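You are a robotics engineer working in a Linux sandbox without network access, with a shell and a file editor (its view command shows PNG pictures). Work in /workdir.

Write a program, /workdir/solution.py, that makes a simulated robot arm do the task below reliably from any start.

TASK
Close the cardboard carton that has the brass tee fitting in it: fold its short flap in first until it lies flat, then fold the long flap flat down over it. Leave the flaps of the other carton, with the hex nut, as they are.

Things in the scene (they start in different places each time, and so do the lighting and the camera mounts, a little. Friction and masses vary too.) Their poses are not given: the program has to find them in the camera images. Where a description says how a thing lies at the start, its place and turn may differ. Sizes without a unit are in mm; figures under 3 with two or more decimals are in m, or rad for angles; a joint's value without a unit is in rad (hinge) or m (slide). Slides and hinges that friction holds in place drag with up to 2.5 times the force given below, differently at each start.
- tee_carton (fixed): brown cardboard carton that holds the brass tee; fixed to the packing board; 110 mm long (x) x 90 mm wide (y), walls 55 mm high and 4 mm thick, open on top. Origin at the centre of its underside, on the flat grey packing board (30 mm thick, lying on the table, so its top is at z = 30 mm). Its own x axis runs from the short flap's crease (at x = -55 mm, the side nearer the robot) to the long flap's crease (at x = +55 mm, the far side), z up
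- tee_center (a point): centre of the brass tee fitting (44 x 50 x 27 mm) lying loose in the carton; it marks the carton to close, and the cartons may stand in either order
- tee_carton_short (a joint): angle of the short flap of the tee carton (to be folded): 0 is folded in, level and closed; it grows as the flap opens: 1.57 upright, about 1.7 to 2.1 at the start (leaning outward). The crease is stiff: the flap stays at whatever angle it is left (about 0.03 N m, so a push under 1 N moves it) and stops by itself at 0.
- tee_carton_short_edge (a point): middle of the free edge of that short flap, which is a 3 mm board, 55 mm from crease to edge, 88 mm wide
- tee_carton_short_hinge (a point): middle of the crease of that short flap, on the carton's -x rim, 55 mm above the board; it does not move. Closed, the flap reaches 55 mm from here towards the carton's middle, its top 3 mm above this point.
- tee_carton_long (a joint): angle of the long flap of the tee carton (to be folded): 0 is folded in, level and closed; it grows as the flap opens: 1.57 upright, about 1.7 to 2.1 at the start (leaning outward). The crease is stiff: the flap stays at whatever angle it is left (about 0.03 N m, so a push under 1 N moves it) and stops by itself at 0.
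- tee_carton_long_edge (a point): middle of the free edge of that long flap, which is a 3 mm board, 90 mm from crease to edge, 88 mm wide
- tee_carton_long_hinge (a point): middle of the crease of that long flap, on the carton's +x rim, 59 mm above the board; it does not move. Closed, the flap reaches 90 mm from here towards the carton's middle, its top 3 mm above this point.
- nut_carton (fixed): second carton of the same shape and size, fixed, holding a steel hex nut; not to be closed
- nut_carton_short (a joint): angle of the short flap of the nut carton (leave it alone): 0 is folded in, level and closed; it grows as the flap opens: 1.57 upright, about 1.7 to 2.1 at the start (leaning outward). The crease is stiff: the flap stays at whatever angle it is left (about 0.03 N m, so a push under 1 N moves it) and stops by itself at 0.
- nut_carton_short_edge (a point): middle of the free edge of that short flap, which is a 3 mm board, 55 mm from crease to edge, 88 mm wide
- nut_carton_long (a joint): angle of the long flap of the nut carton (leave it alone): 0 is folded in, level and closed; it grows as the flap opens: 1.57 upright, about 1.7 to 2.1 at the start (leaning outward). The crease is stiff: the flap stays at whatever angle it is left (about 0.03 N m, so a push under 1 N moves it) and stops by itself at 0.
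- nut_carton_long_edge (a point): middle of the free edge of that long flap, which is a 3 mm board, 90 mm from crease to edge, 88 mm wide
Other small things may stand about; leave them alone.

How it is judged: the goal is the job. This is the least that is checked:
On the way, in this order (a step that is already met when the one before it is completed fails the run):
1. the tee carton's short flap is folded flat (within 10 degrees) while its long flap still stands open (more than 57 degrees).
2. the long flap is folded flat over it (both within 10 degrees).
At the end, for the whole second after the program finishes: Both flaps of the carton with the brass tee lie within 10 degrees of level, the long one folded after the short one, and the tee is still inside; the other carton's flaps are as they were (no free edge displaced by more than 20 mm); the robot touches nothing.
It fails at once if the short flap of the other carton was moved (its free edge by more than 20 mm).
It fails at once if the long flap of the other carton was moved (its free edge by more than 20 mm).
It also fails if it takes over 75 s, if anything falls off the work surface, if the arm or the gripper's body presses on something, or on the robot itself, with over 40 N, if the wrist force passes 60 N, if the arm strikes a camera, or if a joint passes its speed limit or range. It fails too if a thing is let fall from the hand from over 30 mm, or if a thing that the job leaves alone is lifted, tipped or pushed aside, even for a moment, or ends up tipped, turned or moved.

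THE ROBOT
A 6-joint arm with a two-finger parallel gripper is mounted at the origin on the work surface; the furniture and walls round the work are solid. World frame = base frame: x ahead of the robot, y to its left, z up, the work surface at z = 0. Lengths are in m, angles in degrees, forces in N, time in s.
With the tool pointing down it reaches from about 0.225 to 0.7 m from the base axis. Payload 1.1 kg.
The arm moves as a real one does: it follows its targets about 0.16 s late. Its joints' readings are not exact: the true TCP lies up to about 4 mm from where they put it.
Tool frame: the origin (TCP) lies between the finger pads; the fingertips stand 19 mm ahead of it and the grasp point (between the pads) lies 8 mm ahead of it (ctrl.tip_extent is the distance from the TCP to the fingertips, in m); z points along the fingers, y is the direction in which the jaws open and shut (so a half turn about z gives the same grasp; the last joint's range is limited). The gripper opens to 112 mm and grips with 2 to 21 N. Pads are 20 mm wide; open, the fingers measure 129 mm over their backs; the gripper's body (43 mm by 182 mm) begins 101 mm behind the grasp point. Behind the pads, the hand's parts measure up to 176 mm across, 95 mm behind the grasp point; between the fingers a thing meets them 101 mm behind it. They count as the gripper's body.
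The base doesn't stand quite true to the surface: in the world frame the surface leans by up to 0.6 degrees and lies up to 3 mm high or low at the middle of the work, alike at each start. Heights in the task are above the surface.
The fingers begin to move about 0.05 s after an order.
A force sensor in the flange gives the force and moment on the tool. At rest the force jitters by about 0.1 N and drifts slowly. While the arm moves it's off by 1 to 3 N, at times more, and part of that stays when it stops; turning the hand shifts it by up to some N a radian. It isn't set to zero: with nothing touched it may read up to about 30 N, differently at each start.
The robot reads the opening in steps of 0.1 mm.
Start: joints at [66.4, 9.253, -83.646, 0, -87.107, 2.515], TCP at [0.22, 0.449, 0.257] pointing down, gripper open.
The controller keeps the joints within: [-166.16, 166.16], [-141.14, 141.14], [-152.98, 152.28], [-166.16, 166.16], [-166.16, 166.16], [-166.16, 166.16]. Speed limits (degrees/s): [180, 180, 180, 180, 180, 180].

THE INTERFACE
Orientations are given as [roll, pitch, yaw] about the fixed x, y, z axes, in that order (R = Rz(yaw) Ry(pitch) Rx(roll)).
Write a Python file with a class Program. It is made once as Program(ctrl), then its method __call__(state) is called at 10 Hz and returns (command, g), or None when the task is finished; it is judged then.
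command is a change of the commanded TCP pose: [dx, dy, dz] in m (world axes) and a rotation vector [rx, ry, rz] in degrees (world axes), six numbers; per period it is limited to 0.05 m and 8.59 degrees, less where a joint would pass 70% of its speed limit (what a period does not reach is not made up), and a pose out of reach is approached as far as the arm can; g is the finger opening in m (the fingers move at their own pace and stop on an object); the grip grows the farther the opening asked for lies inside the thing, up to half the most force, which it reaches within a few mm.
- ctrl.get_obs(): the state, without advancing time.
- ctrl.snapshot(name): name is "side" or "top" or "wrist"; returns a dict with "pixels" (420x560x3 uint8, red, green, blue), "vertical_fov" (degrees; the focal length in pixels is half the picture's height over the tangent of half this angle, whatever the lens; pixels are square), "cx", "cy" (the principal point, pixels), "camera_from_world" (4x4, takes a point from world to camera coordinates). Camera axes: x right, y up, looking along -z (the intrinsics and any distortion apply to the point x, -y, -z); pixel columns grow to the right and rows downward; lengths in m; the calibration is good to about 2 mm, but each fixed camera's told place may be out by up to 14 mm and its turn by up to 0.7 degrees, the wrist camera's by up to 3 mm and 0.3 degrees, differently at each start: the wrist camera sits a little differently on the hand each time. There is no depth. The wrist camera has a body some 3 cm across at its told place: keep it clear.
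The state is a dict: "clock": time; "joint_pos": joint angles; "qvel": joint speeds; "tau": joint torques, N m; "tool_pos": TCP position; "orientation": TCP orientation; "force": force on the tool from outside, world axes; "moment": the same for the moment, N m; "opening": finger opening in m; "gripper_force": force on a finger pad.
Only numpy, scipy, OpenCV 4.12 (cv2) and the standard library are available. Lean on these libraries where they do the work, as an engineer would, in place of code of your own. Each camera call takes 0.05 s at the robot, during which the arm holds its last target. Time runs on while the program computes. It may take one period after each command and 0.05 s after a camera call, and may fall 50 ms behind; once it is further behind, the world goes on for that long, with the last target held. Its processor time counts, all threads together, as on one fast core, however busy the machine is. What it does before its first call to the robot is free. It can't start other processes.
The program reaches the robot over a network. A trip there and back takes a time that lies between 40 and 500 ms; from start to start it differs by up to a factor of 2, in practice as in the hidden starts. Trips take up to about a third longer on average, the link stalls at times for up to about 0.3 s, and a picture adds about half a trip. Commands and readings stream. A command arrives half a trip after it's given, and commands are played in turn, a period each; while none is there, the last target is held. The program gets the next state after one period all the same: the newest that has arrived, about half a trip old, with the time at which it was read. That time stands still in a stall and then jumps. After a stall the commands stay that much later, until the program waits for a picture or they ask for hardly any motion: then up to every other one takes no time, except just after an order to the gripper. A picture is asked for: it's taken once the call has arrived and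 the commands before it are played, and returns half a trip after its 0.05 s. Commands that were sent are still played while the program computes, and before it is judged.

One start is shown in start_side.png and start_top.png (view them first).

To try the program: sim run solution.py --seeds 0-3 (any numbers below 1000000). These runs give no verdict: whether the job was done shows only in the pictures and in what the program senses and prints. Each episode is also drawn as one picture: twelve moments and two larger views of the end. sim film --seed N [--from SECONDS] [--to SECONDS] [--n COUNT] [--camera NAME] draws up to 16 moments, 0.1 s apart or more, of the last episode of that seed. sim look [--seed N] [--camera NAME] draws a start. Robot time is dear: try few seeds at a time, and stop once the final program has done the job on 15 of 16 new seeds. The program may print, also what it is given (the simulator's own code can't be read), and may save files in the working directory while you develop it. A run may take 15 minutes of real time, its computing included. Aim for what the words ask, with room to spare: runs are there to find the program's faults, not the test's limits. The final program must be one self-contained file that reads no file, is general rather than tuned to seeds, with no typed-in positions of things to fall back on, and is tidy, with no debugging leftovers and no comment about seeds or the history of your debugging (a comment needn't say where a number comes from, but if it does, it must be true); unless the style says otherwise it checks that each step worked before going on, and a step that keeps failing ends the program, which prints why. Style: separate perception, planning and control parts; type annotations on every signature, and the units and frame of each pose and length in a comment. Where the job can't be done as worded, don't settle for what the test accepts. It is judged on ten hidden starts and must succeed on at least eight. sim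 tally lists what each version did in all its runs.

View /workdir/start_side.png

View /workdir/start_top.png

```bash
cd /workdir; ls -la; sim --help; nproc; python3 -c "import cv2,scipy,numpy;print(cv2.__version__,scipy.__version__,numpy.__version__)"
```

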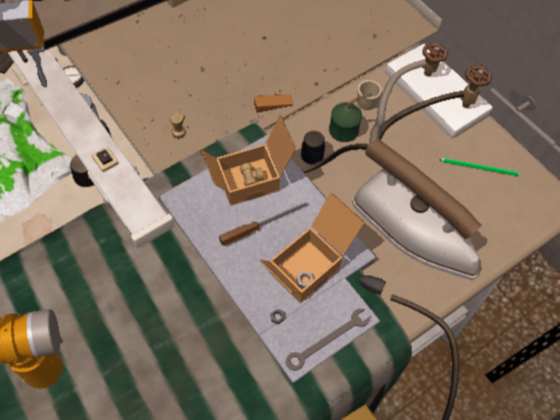

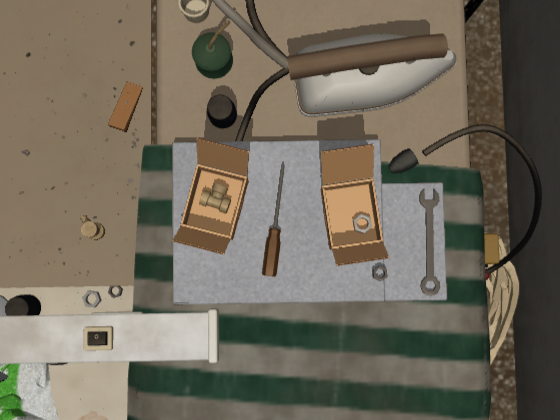

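```text
total 580
drwxr-xr-x  3 agent agent   4096 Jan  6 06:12 .
drwxr-xr-x 23 root  root    4096 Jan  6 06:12 ..
drwxr-xr-x  2 agent agent   4096 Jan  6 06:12 pics
-rw-r--r--  1 agent agent 310797 Jan  1  1970 start_side.png
-rw-r--r--  1 agent agent 266288 Jan  1  1970 start_top.png
usage: sim [-h] {run,look,film,tally} ...

positional arguments:
  {run,look,film,tally}

options:
  -h, --help            show this help message and exit
4
4.12.0 1.16.1 2.3.5
```

```bash
cd /workdir; sim run --help; sim look --help; sim film --help; for s in 1 2 3 4 5 6; do sim look --seed $s; done; sim look --seed 1 --camera wrist; ls pics
```

```text
usage: sim run [-h] [--seeds SEEDS] [--film] program

positional arguments:
  program

options:
  -h, --help     show this help message and exit
  --seeds SEEDS
  --film
usage: sim look [-h] [--seed SEED] [--camera CAMERA]

options:
  -h, --help       show this help message and exit
  --seed SEED
  --camera CAMERA
usage: sim film [-h] [--seed SEED] [--from START] [--to STOP] [--n N]
                [--camera CAMERA]

options:
  -h, --help       show this help message and exit
  --seed SEED
  --from START
  --to STOP
  --n N
  --camera CAMERA
picture: /workdir/pics/look_1.png
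picture: /workdir/pics/look_2.png
picture: /workdir/pics/look_3.png
picture: /workdir/pics/look_4.png
picture: /workdir/pics/look_5.png
picture: /workdir/pics/look_6.png
picture: /workdir/pics/look_7.png
look_1.png
look_2.png
look_3.png
look_4.png
look_5.png
look_6.png
look_7.png
```

```bash
cd /workdir; python3 -c "
import cv2,numpy as np
im=[cv2.imread(f'pics/look_{i}.png') for i in range(1,8)]
print([i.shape for i in im])
"
```

View /workdir/pics/look_1.png

View /workdir/pics/look_7.png

```text
[(420, 560, 3), (420, 560, 3), (420, 560, 3), (420, 560, 3), (420, 560, 3), (420, 560, 3), (420, 560, 3)]
```

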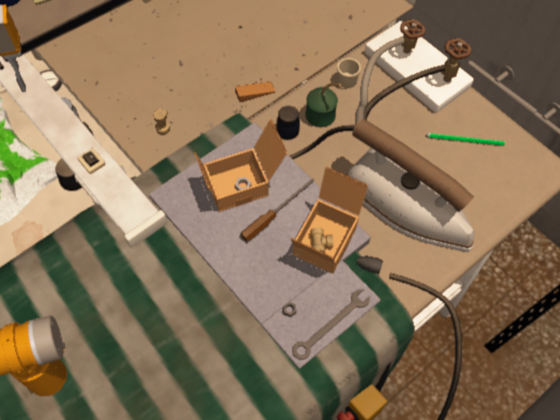

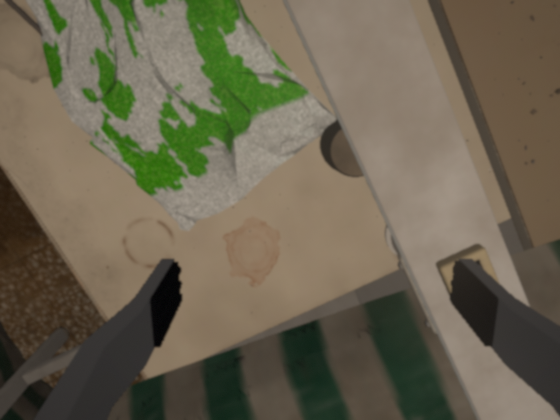

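```bash
cd /workdir; mkdir -p data; cat > cap.py <<'E'
import pickle,time,numpy as np,os
class Program:
    def __init__(s,ctrl):
        s.c=ctrl
    def __call__(s,st):
        d={n:s.c.snapshot(n) for n in('top','side','wrist')}
        d['st']=st
        n=len([f for f in os.listdir('/workdir/data') if f.startswith('cap')])
        pickle.dump(d,open(f'/workdir/data/cap{n}.pkl','wb'))
        if n==0:
            print(st,s.c.tip_extent,[a for a in dir(s.c) if a[0]!='_'])
            for k in('top','side','wrist'): print(k,{a:b for a,b in d[k].items() if a!='pixels'})
        print(s.c.get_obs()['clock'])
        return None
E
sim run cap.py --seeds 0-7; ls data
```

```text
seed 0: ran (3.03 s)
  peaks (forces smoothed over 0.04 s; joint_speed as a share of its limit): {'wrist_N': 0.14, 'joint_speed': 0.0}
  printed:
    1.5333
seed 1: ran (3.92 s)
  peaks (forces smoothed over 0.04 s; joint_speed as a share of its limit): {'wrist_N': 0.14, 'joint_speed': 0.0}
  printed:
    {'clock': 0.0, 'joint_pos': array([ 66.54393906,   9.25298944, -83.65040404,   0.16699415,
           -87.02491162,   2.48480701]), 'qvel': array([-0.0452738 , -0.00803959, -0.06378461, -0.09389829, -0.25279173,
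           -0.00333222]), 'tau': array([-6.18271114e-02, -1.19092788e+01,  9.05776373e+00, -4.53079985e-01,
           -1.10534430e-01,  6.46977686e-03]), 'tool_pos': array([0.21830865, 0.45020245, 0.25732785]), 'orientation': array([-1.79830269e+02, -6.43842427e-02,  6.40504737e+01]), 'force': array([ 1.10689095, -7.77319951, -3.43310319]), 'moment': array([-0.07011873,  0.04116481, -0.09816217]), 'gripper_force': 0.0, 'opening': 0.111622} 0.019 ['PlanningError', 'get_obs', 'snapshot', 'tip_extent']
    top {'vertical_fov': 29.246307724410823, 'cx': 292.6118930557233, 'cy': 197.85930119714877, 'camera_from_world': array([[-1.89966082e-02, -9.99819009e-01, -1.03879499e-03,
             9.33193718e-03],
           [ 9.98228847e-01, -1.90249593e-02,  5.63668316e-02,
            -4.98845344e-01],
           [-5.63763927e-02,  3.38234947e-05,  9.98409586e-01,
            -1.41727292e+00],
           [ 0.00000000e+00,  0.00000000e+00,  0.00000000e+00,
             1.00000000e+00]])}
    side {'vertical_fov': 33.74298860585924, 'cx': 267.61071556388816, 'cy': 202.8700417326528, 'camera_from_world': array([[ 0.7655305 , -0.64327636, -0.01259252, -0.41235135],
           [ 0.56851941,  0.66714318,  0.48135813, -0.32486514],
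           [-0.30124529, -0.37565343,  0.87643356, -1.29731557],
           [ 0.        ,  0.        ,  0.        ,  1.        ]])}
    wrist {'vertical_fov': 50.22208251828666, 'cx': 282.00803932857093, 'cy': 208.08626508269606, 'camera_from_world': array([[ 0.89907503, -0.43778097, -0.0034529 ,  0.01742798],
           [ 0.42130929,  0.86733709, -0.26499972, -0.44736708],
           [ 0.11900666,  0.23679989,  0.96424231, -0.54968551],
           [ 0.        ,  0.        ,  0.        ,  1.        ]])}
    2.2917
seed 2: ran (3.64 s)
  peaks (forces smoothed over 0.04 s; joint_speed as a share of its limit): {'wrist_N': 0.14, 'joint_speed': 0.0}
  printed:
    2.1083
seed 3: ran (3.96 s)
  peaks (forces smoothed over 0.04 s; joint_speed as a share of its limit): {'wrist_N': 0.14, 'joint_speed': 0.0}
  printed:
    2.4083
seed 4: ran (3.1 s)
  peaks (forces smoothed over 0.04 s; joint_speed as a share of its limit): {'wrist_N': 0.14, 'joint_speed': 0.0}
  printed:
    1.6083
seed 5: ran (3.84 s)
  peaks (forces smoothed over 0.04 s; joint_speed as a share of its limit): {'wrist_N': 0.14, 'joint_speed': 0.0}
  printed:
    2.2833
seed 6: ran (3.33 s)
  peaks (forces smoothed over 0.04 s; joint_speed as a share of its limit): {'wrist_N': 0.14, 'joint_speed': 0.0}
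  printed:
    1.825
seed 7: ran (3.76 s)
  peaks (forces smoothed over 0.04 s; joint_speed as a share of its limit): {'wrist_N': 0.14, 'joint_speed': 0.0}
  printed:
    2.15
8 run
cap0.pkl
cap1.pkl
cap2.pkl
cap3.pkl
cap4.pkl
cap5.pkl
cap6.pkl
cap7.pkl
```

```bash
cd /workdir; cat > v.py <<'E'
import pickle,cv2,numpy as np
np.set_printoptions(precision=4,suppress=True,linewidth=150)
from scipy.spatial.transform import Rotation as R
D=[pickle.load(open(f'data/cap{i}.pkl','rb')) for i in range(8)]
for d in D:
    for k in('top','side','wrist'):
        T=np.linalg.inv(d[k]['camera_from_world']);print(k,T[:3,3],d[k]['vertical_fov'],d[k]['cx'],d[k]['cy'],list(d[k].keys())[5:])
    H=np.eye(4);H[:3,:3]=R.from_euler('xyz',d['st']['orientation'],degrees=True).as_matrix();H[:3,3]=d['st']['tool_pos']
print(np.linalg.inv(H)@T)
t=[cv2.resize(d['top']['pixels'][100:330,140:460,::-1],None,fx=1.5,fy=1.5,interpolation=cv2.INTER_CUBIC) for d in D]
cv2.imwrite('m.png',np.vstack([np.hstack(t[:4]),np.hstack(t[4:])]))
t=[cv2.resize(d['side']['pixels'][90:380,120:440,::-1],None,fx=1.5,fy=1.5,interpolation=cv2.INTER_CUBIC) for d in D]
cv2.imwrite('m2.png',np.vstack([np.hstack(t[:4]),np.hstack(t[4:])]))
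E
python3 v.py
```

View /workdir/m.png

View /workdir/m2.png

```text
top [ 0.4182 -0.0001  1.4431] 29.246307724410823 292.6118930557233 197.85930119714877 []
side [ 0.1095 -0.5359  1.2882] 33.74298860585924 267.61071556388816 202.8700417326528 []
wrist [0.2382 0.5258 0.4115] 50.22208251828666 282.00803932857093 208.08626508269606 []
top [ 0.4118 -0.0115  1.481 ] 29.246307724410823 292.6118930557233 197.85930119714877 []
side [ 0.1168 -0.536   1.2846] 33.74298860585924 267.61071556388816 202.8700417326528 []
wrist [0.2382 0.5258 0.4115] 50.22208251828666 282.00803932857093 208.08626508269606 []
top [ 0.4261 -0.0114  1.4741] 29.246307724410823 292.6118930557233 197.85930119714877 []
side [ 0.0911 -0.5349  1.2829] 33.74298860585924 267.61071556388816 202.8700417326528 []
wrist [0.2382 0.5258 0.4115] 50.22208251828666 282.00803932857093 208.08626508269606 []
top [0.4284 0.0075 1.4539] 29.246307724410823 292.6118930557233 197.85930119714877 []
side [ 0.0916 -0.54    1.2641] 33.74298860585924 267.61071556388816 202.8700417326528 []
wrist [0.2382 0.5258 0.4115] 50.22208251828666 282.00803932857093 208.08626508269606 []
top [ 0.422  -0.0031  1.4362] 29.246307724410823 292.6118930557233 197.85930119714877 []
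side [ 0.0982 -0.5374  1.2891] 33.74298860585924 267.61071556388816 202.8700417326528 []
wrist [0.2382 0.5258 0.4115] 50.22208251828666 282.00803932857093 208.08626508269606 []
top [ 0.4035 -0.0211  1.4753] 29.246307724410823 292.6118930557233 197.85930119714877 []
side [ 0.0914 -0.5376  1.2947] 33.74298860585924 267.61071556388816 202.8700417326528 []
wrist [0.2382 0.5258 0.4115] 50.22208251828666 282.00803932857093 208.08626508269606 []
top [ 0.3992 -0.0044  1.4687] 29.246307724410823 292.6118930557233 197.85930119714877 []
side [ 0.116  -0.5468  1.2785] 33.74298860585924 267.61071556388816 202.8700417326528 []
wrist [0.2382 0.5258 0.4115] 50.22208251828666 282.00803932857093 208.08626508269606 []
top [0.4175 0.0046 1.442 ] 29.246307724410823 292.6118930557233 197.85930119714877 []
side [ 0.0914 -0.5546  1.2633] 33.74298860585924 267.61071556388816 202.8700417326528 []
wrist [0.2382 0.5258 0.4115] 50.22208251828666 282.00803932857093 208.08626508269606 []
[[-0.0002  0.964   0.2661  0.0769]
 [ 1.      0.0001  0.0005 -0.0156]
 [ 0.0005  0.2661 -0.964  -0.1541]
 [ 0.      0.      0.      1.    ]]
```

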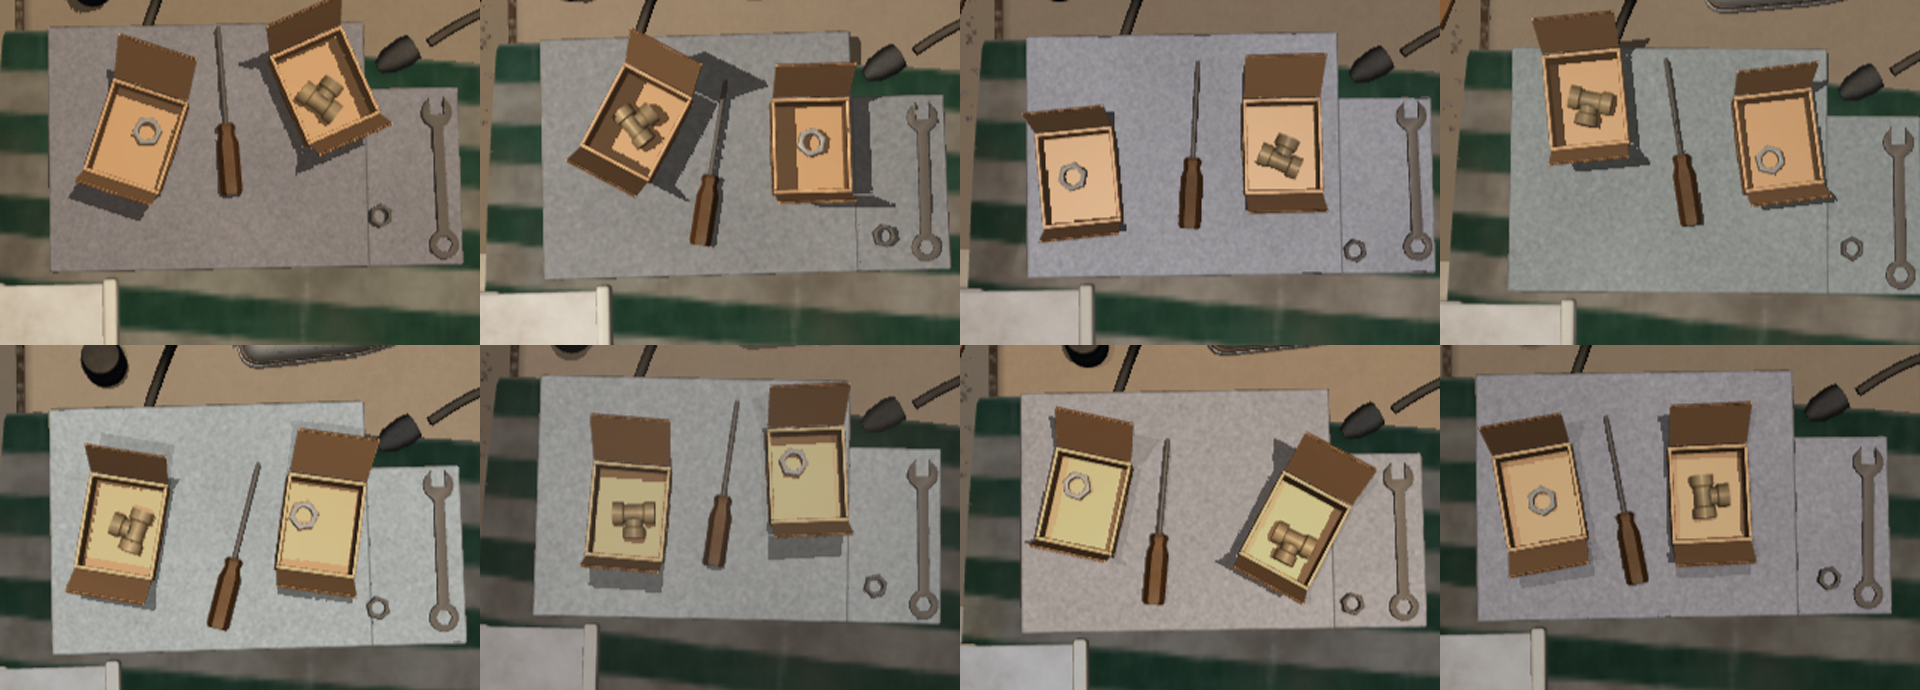

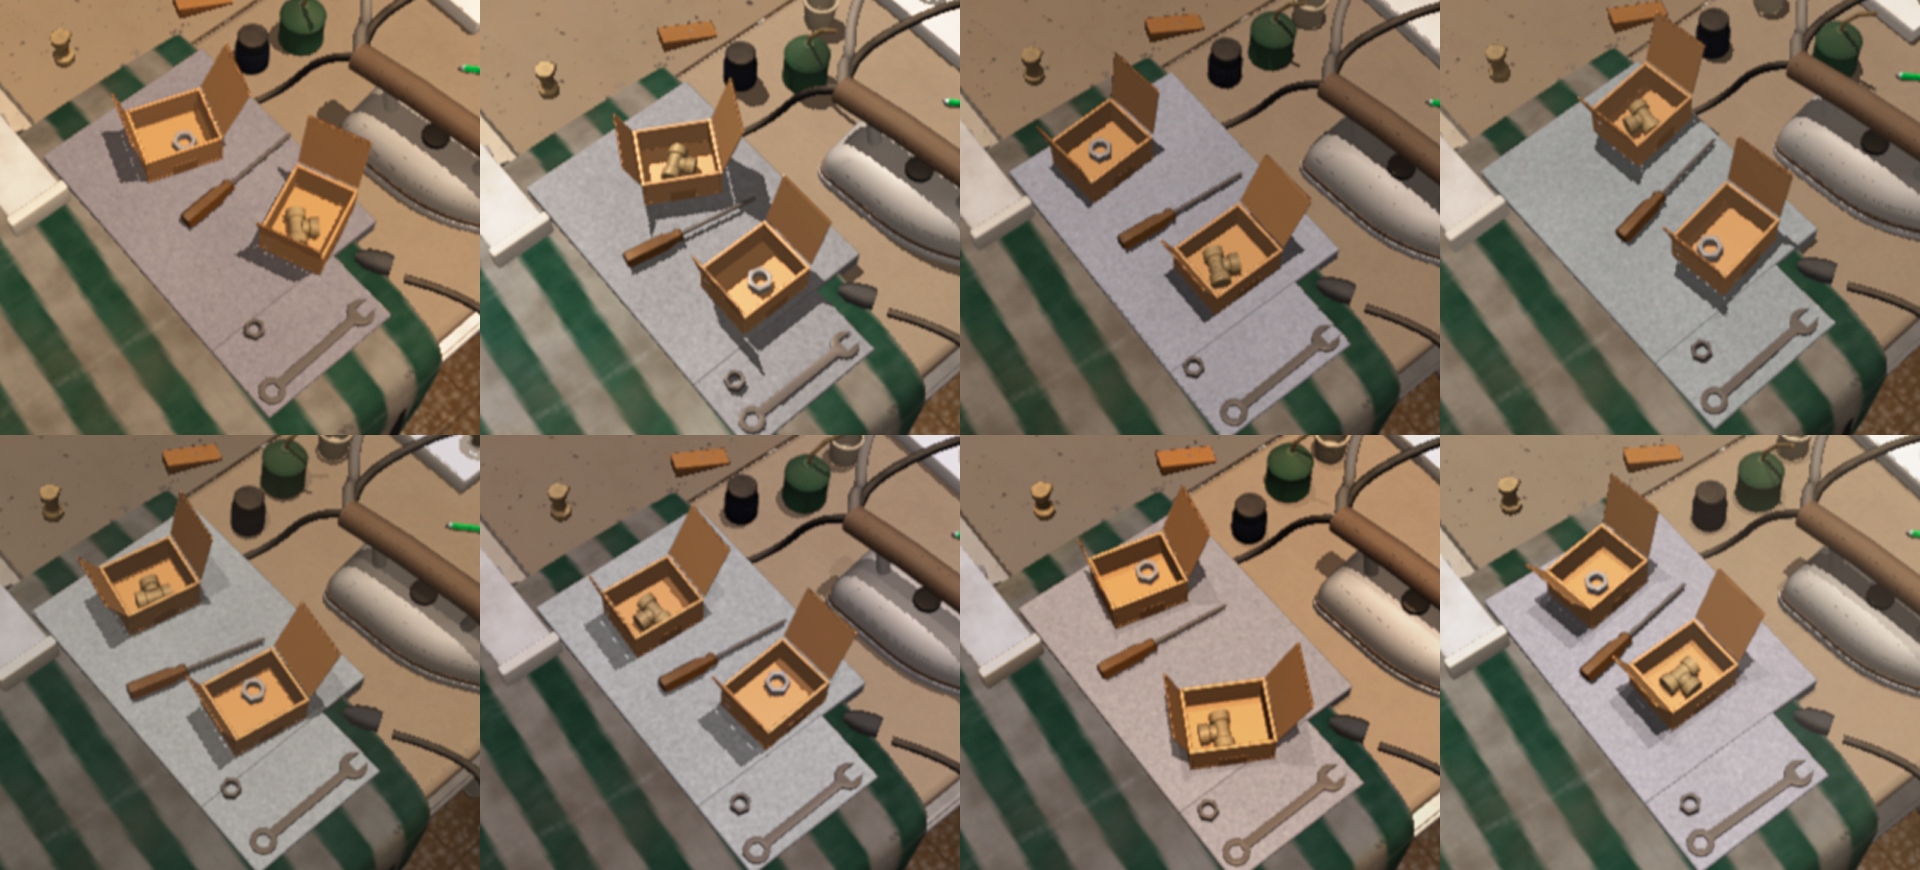

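```bash
cd /workdir; cat > v2.py <<'E'
import pickle,cv2,numpy as np
D=[pickle.load(open(f'data/cap{i}.pkl','rb')) for i in range(8)]
d=D[0]
cv2.imwrite('m.png',np.hstack([cv2.resize(d[k]['pixels'][:,:,::-1],None,fx=1.75,fy=1.75,interpolation=cv2.INTER_CUBIC) for k in('top','side')]))
t=[]
for d in D:
    p=d['top']['pixels'].astype(np.float32)
    s=(p[...,0]-p[...,2])/(p[...,0]+p[...,2]+10)
    t.append(np.clip(s*450,0,255)[30:330,80:500])
    t.append(np.clip((p[...,0]-p[...,2])*1.8,0,255)[30:330,80:500])
cv2.imwrite('m2.png',np.vstack([np.hstack(t[i:i+4]) for i in range(0,16,4)]).astype(np.uint8))
E
python3 v2.py
```

View /workdir/m.png

View /workdir/m2.png

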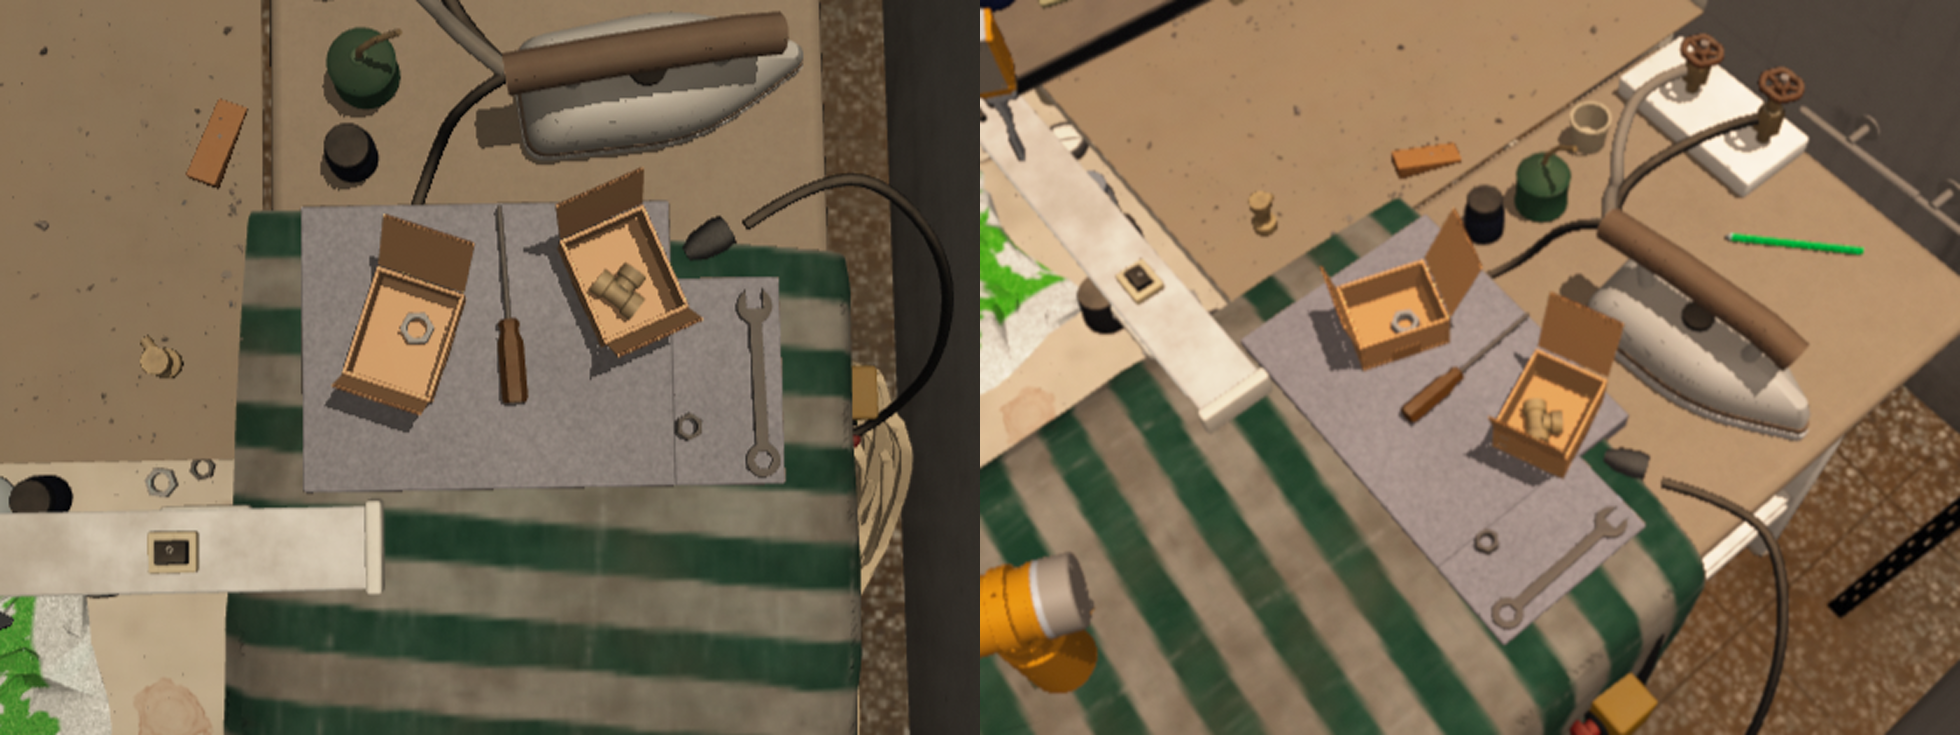

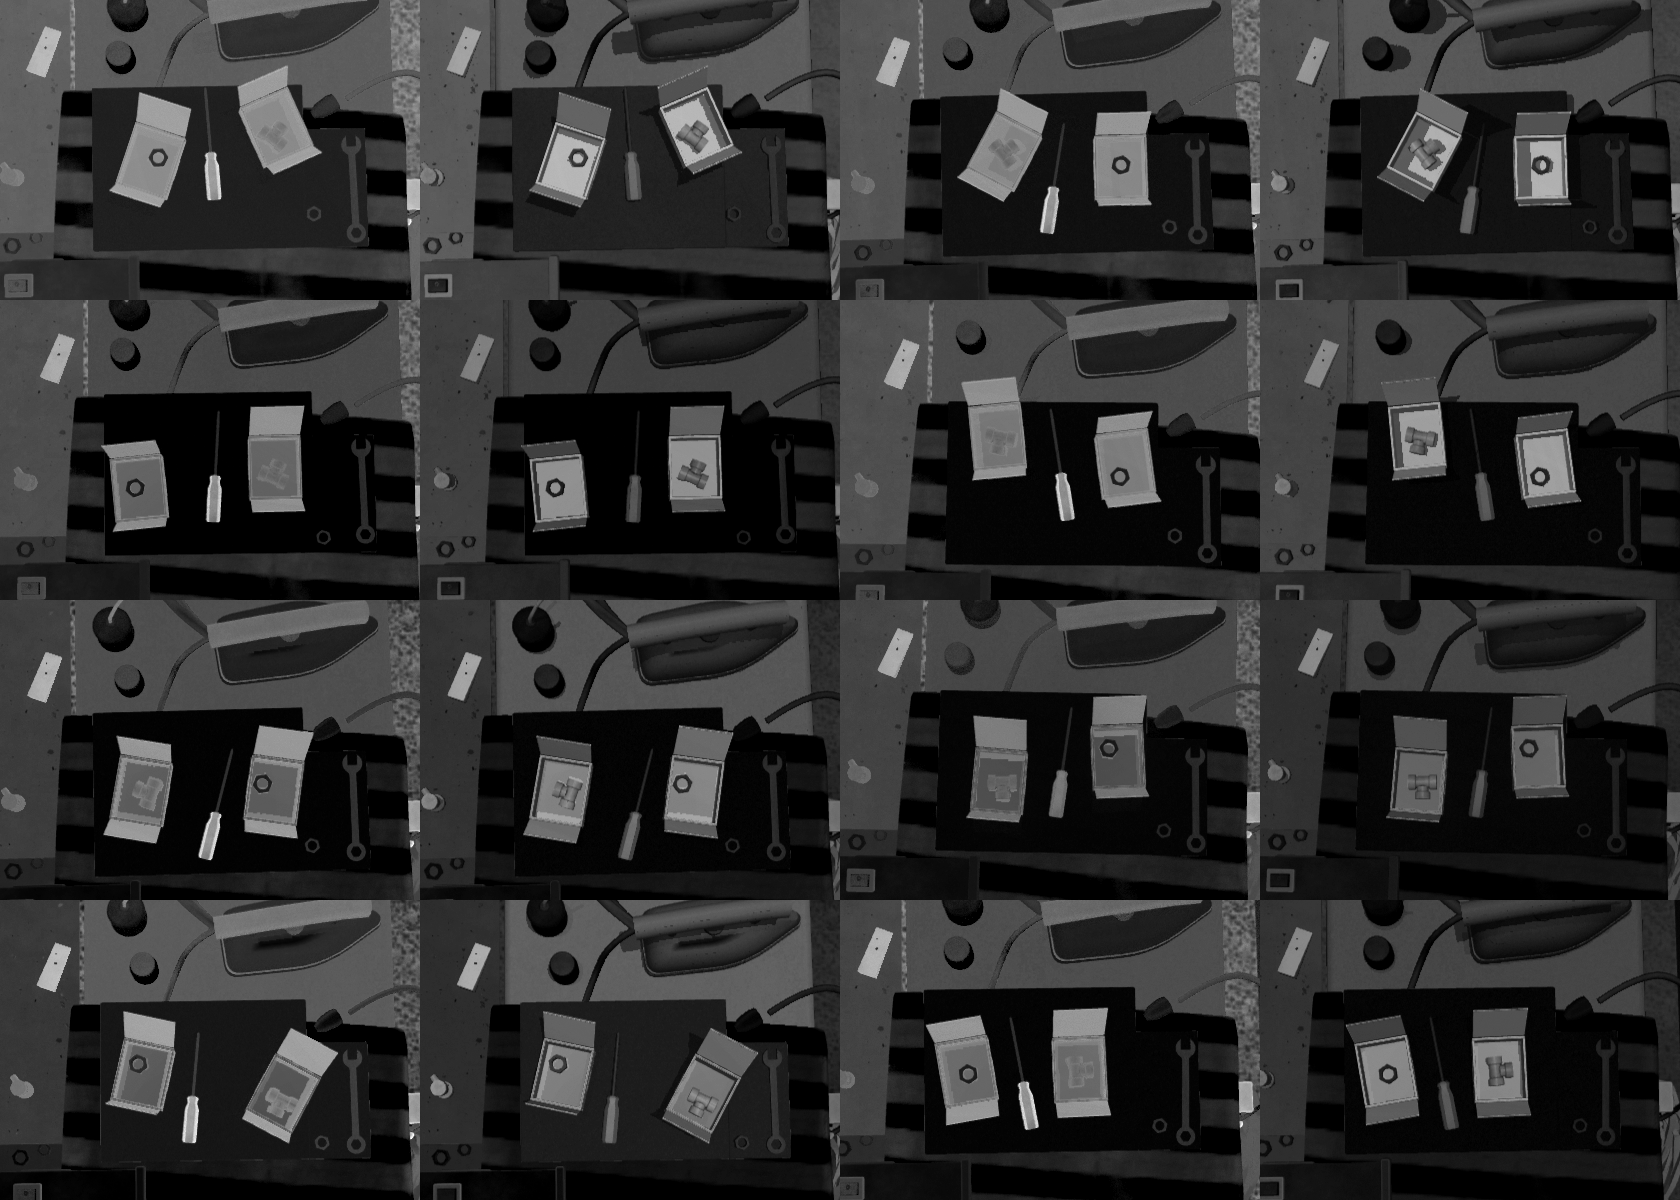

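```bash
cd /workdir; cat > v3.py <<'E'
import pickle,cv2,numpy as np
d=pickle.load(open('data/cap0.pkl','rb'))
def P(s):
    f=210/np.tan(np.radians(s['vertical_fov'])/2)
    return np.array([[f,0,s['cx']],[0,f,s['cy']],[0,0,1]])@np.diag([1,-1,-1])@s['camera_from_world'][:3]
for n,a,b in[('bar',(381,503),(1262,370)),('switch',(170,551),(1139,277)),('handleL',(508,72),(1607,222)),('handleR',(785,30),(1800,348)),('jar',(348,151),(1485,198)),('oil',(398,33),(1562,148)),('flap',(472,243),(1479,264)),('board',(305,490),(1244,343))]:
    X=cv2.triangulatePoints(P(d['top']),P(d['side']),np.array(a)/1.75,(np.array(b)-[980,0])/1.75);print(n,(X[:3]/X[3]).ravel().round(3))
E
python3 v3.py
cat > cap2.py <<'E'
import pickle,numpy as np,os
from scipy.spatial.transform import Rotation as R
class Program:
    def __init__(s,ctrl):
        s.c=ctrl; s.g=s.run(); s.log=[]
    def __call__(s,st):
        s.st=st; s.log.append(st)
        return next(s.g,None)
    def move(s,p,yaw,g=0.008):
        p=np.array(p);r=R.from_euler('xyz',[180,0,yaw],degrees=True)
        d=p-s.p;w=(r*s.r.inv()).as_rotvec(degrees=True)
        n=int(max(np.linalg.norm(d)/0.018,np.linalg.norm(w)/3.5,3))+1
        for a in np.diff((1-np.cos(np.linspace(0,np.pi,n+1)))/2): yield np.r_[d*a,w*a],g
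        s.p=p;s.r=r
    def wait(s,n=10):
        for _ in range(n): yield np.zeros(6),0.008
        print(s.st['clock'],s.p,s.st['tool_pos'].round(4),s.st['orientation'].round(2),s.st['joint_pos'].round(1),s.st['force'].round(1))
    def run(s):
        s.p=s.st['tool_pos'];s.r=R.from_euler('xyz',s.st['orientation'],degrees=True)
        d={n:s.c.snapshot(n) for n in('top','side')}
        yield from s.move(s.p+[0,0,0.06],64)
        for i,(p,y) in enumerate([((0.42,0.12,0.28),0),((0.42,0,0.32),0),((0.42,-0.12,0.28),0)]):
            yield from s.move(p,y); yield from s.wait()
            d[f'w{i}']=s.c.snapshot('wrist')
        d['side2']=s.c.snapshot('side')
        n=len([f for f in os.listdir('/workdir/data') if f.startswith('w')])
        if n==0:
            yield from s.move((0.72,-0.1,0.28),0); yield from s.wait()
        d['log']=s.log
        pickle.dump(d,open(f'/workdir/data/w{os.getpid()}_{int(d["top"]["pixels"].sum())}.pkl','wb'))
E
sim run cap2.py --seeds 1; sim run cap2.py --seeds 0,3,6; ls data
```

```text
bar [0.351 0.129 0.044]
switch [0.31  0.338 0.037]
handleL [ 0.766 -0.006  0.102]
handleR [ 0.799 -0.272  0.119]
jar [0.709 0.155 0.032]
oil [0.8   0.101 0.112]
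flap [0.597 0.031 0.138]
board [ 0.365  0.212 -0.022]
seed 1: ran (16.92 s)
  peaks (forces smoothed over 0.04 s; joint_speed as a share of its limit): {'wrist_N': 1.09, 'joint_speed': 0.44}
  printed:
    5.1333 [0.42 0.12 0.28] [0.4217 0.119  0.2801] [ 1.7983e+02  6.0000e-02 -1.5000e-01] [ 18.7  -0.  -90.6  -0.1 -89.5  18.9] [-3.2 -7.7 -2.9]
    7.8083 [0.42 0.   0.32] [ 0.4215 -0.0018  0.3198] [ 1.7982e+02  1.6000e-01 -2.2000e-01] [  2.9  -2.3 -87.6  -0.2 -94.8   3.1] [-3.  -7.7 -3.4]
    10.475 [ 0.42 -0.12  0.28] [ 0.4218 -0.1214  0.2808] [ 1.798e+02 -1.000e-02 -1.800e-01] [-13.1  -0.  -90.6  -0.2 -89.4 -12.9] [-3.2 -7.7 -3.1]
    15.05 [ 0.72 -0.1   0.28] [ 0.7225 -0.0978  0.2796] [1.7985e+02 8.0000e-02 1.0000e-01] [  -5.9   60.3   -4.2   -0.2 -115.5   -6.1] [-3.7 -7.8 -3.5]
seed 1 drawn, picture: /workdir/pics/film_9_1.png
1 run
seed 0: ran (12.13 s)
  peaks (forces smoothed over 0.04 s; joint_speed as a share of its limit): {'wrist_N': 1.45, 'joint_speed': 0.2}
  printed:
    4.575 [0.42 0.12 0.28] [0.4206 0.1192 0.2801] [ 1.7976e+02  2.5000e-01 -8.0000e-02] [ 18.8  -0.  -90.6  -0.1 -89.7  18.9] [  9.5   3.2 -13.7]
    7.0333 [0.42 0.   0.32] [ 0.4215 -0.0016  0.3201] [ 1.7983e+02  1.3000e-01 -2.0000e-01] [  2.9  -2.3 -87.6  -0.2 -94.8   3.1] [  9.4   3.4 -13.8]
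    9.45 [ 0.42 -0.12  0.28] [ 0.4218 -0.1214  0.2803] [ 1.7982e+02  5.0000e-02 -1.9000e-01] [-13.1  -0.  -90.6  -0.2 -89.4 -12.9] [  9.5   3.3 -13.2]
seed 3: ran (13.89 s)
  peaks (forces smoothed over 0.04 s; joint_speed as a share of its limit): {'wrist_N': 1.38, 'joint_speed': 0.2}
  printed:
    5.1083 [0.42 0.12 0.28] [0.4217 0.1189 0.2801] [ 1.7983e+02  5.0000e-02 -1.8000e-01] [ 18.7  -0.  -90.6  -0.1 -89.5  18.9] [ 4.  -1.7  0.2]
    7.85 [0.42 0.   0.32] [ 0.4216 -0.0016  0.3199] [ 1.7985e+02  1.3000e-01 -1.7000e-01] [  2.9  -2.3 -87.6  -0.1 -94.8   3. ] [ 4.4 -1.2  0. ]
    10.625 [ 0.42 -0.12  0.28] [ 0.4218 -0.1214  0.2808] [179.79   0.    -0.19] [-13.1  -0.  -90.6  -0.2 -89.4 -12.9] [ 4.  -1.1 -0. ]
seed 6: ran (12.7 s)
  peaks (forces smoothed over 0.04 s; joint_speed as a share of its limit): {'wrist_N': 1.89, 'joint_speed': 0.2}
  printed:
    4.75 [0.42 0.12 0.28] [0.4209 0.1192 0.2801] [ 1.7978e+02  2.0000e-01 -8.0000e-02] [ 18.8  -0.  -90.6  -0.1 -89.7  18.9] [-2.2  6.8  1.2]
    7.25 [0.42 0.   0.32] [ 0.4216 -0.0017  0.32  ] [ 1.7982e+02  1.1000e-01 -2.2000e-01] [  2.9  -2.3 -87.6  -0.2 -94.8   3.1] [-1.9  7.5  1.1]
    9.7 [ 0.42 -0.12  0.28] [ 0.4219 -0.1212  0.2806] [ 1.7982e+02  0.0000e+00 -1.7000e-01] [-13.1  -0.  -90.6  -0.2 -89.4 -12.9] [-1.4  7.2  1.5]
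seed 0 drawn, picture: /workdir/pics/film_12_0.png
seed 3 drawn, picture: /workdir/pics/film_12_3.png
seed 6 drawn, picture: /workdir/pics/film_12_6.png
3 run
cap0.pkl
cap1.pkl
cap2.pkl
cap3.pkl
cap4.pkl
cap5.pkl
cap6.pkl
cap7.pkl
w1157_69385526.pkl
w1178_70843054.pkl
w1179_67775722.pkl
w1180_60306274.pkl
```

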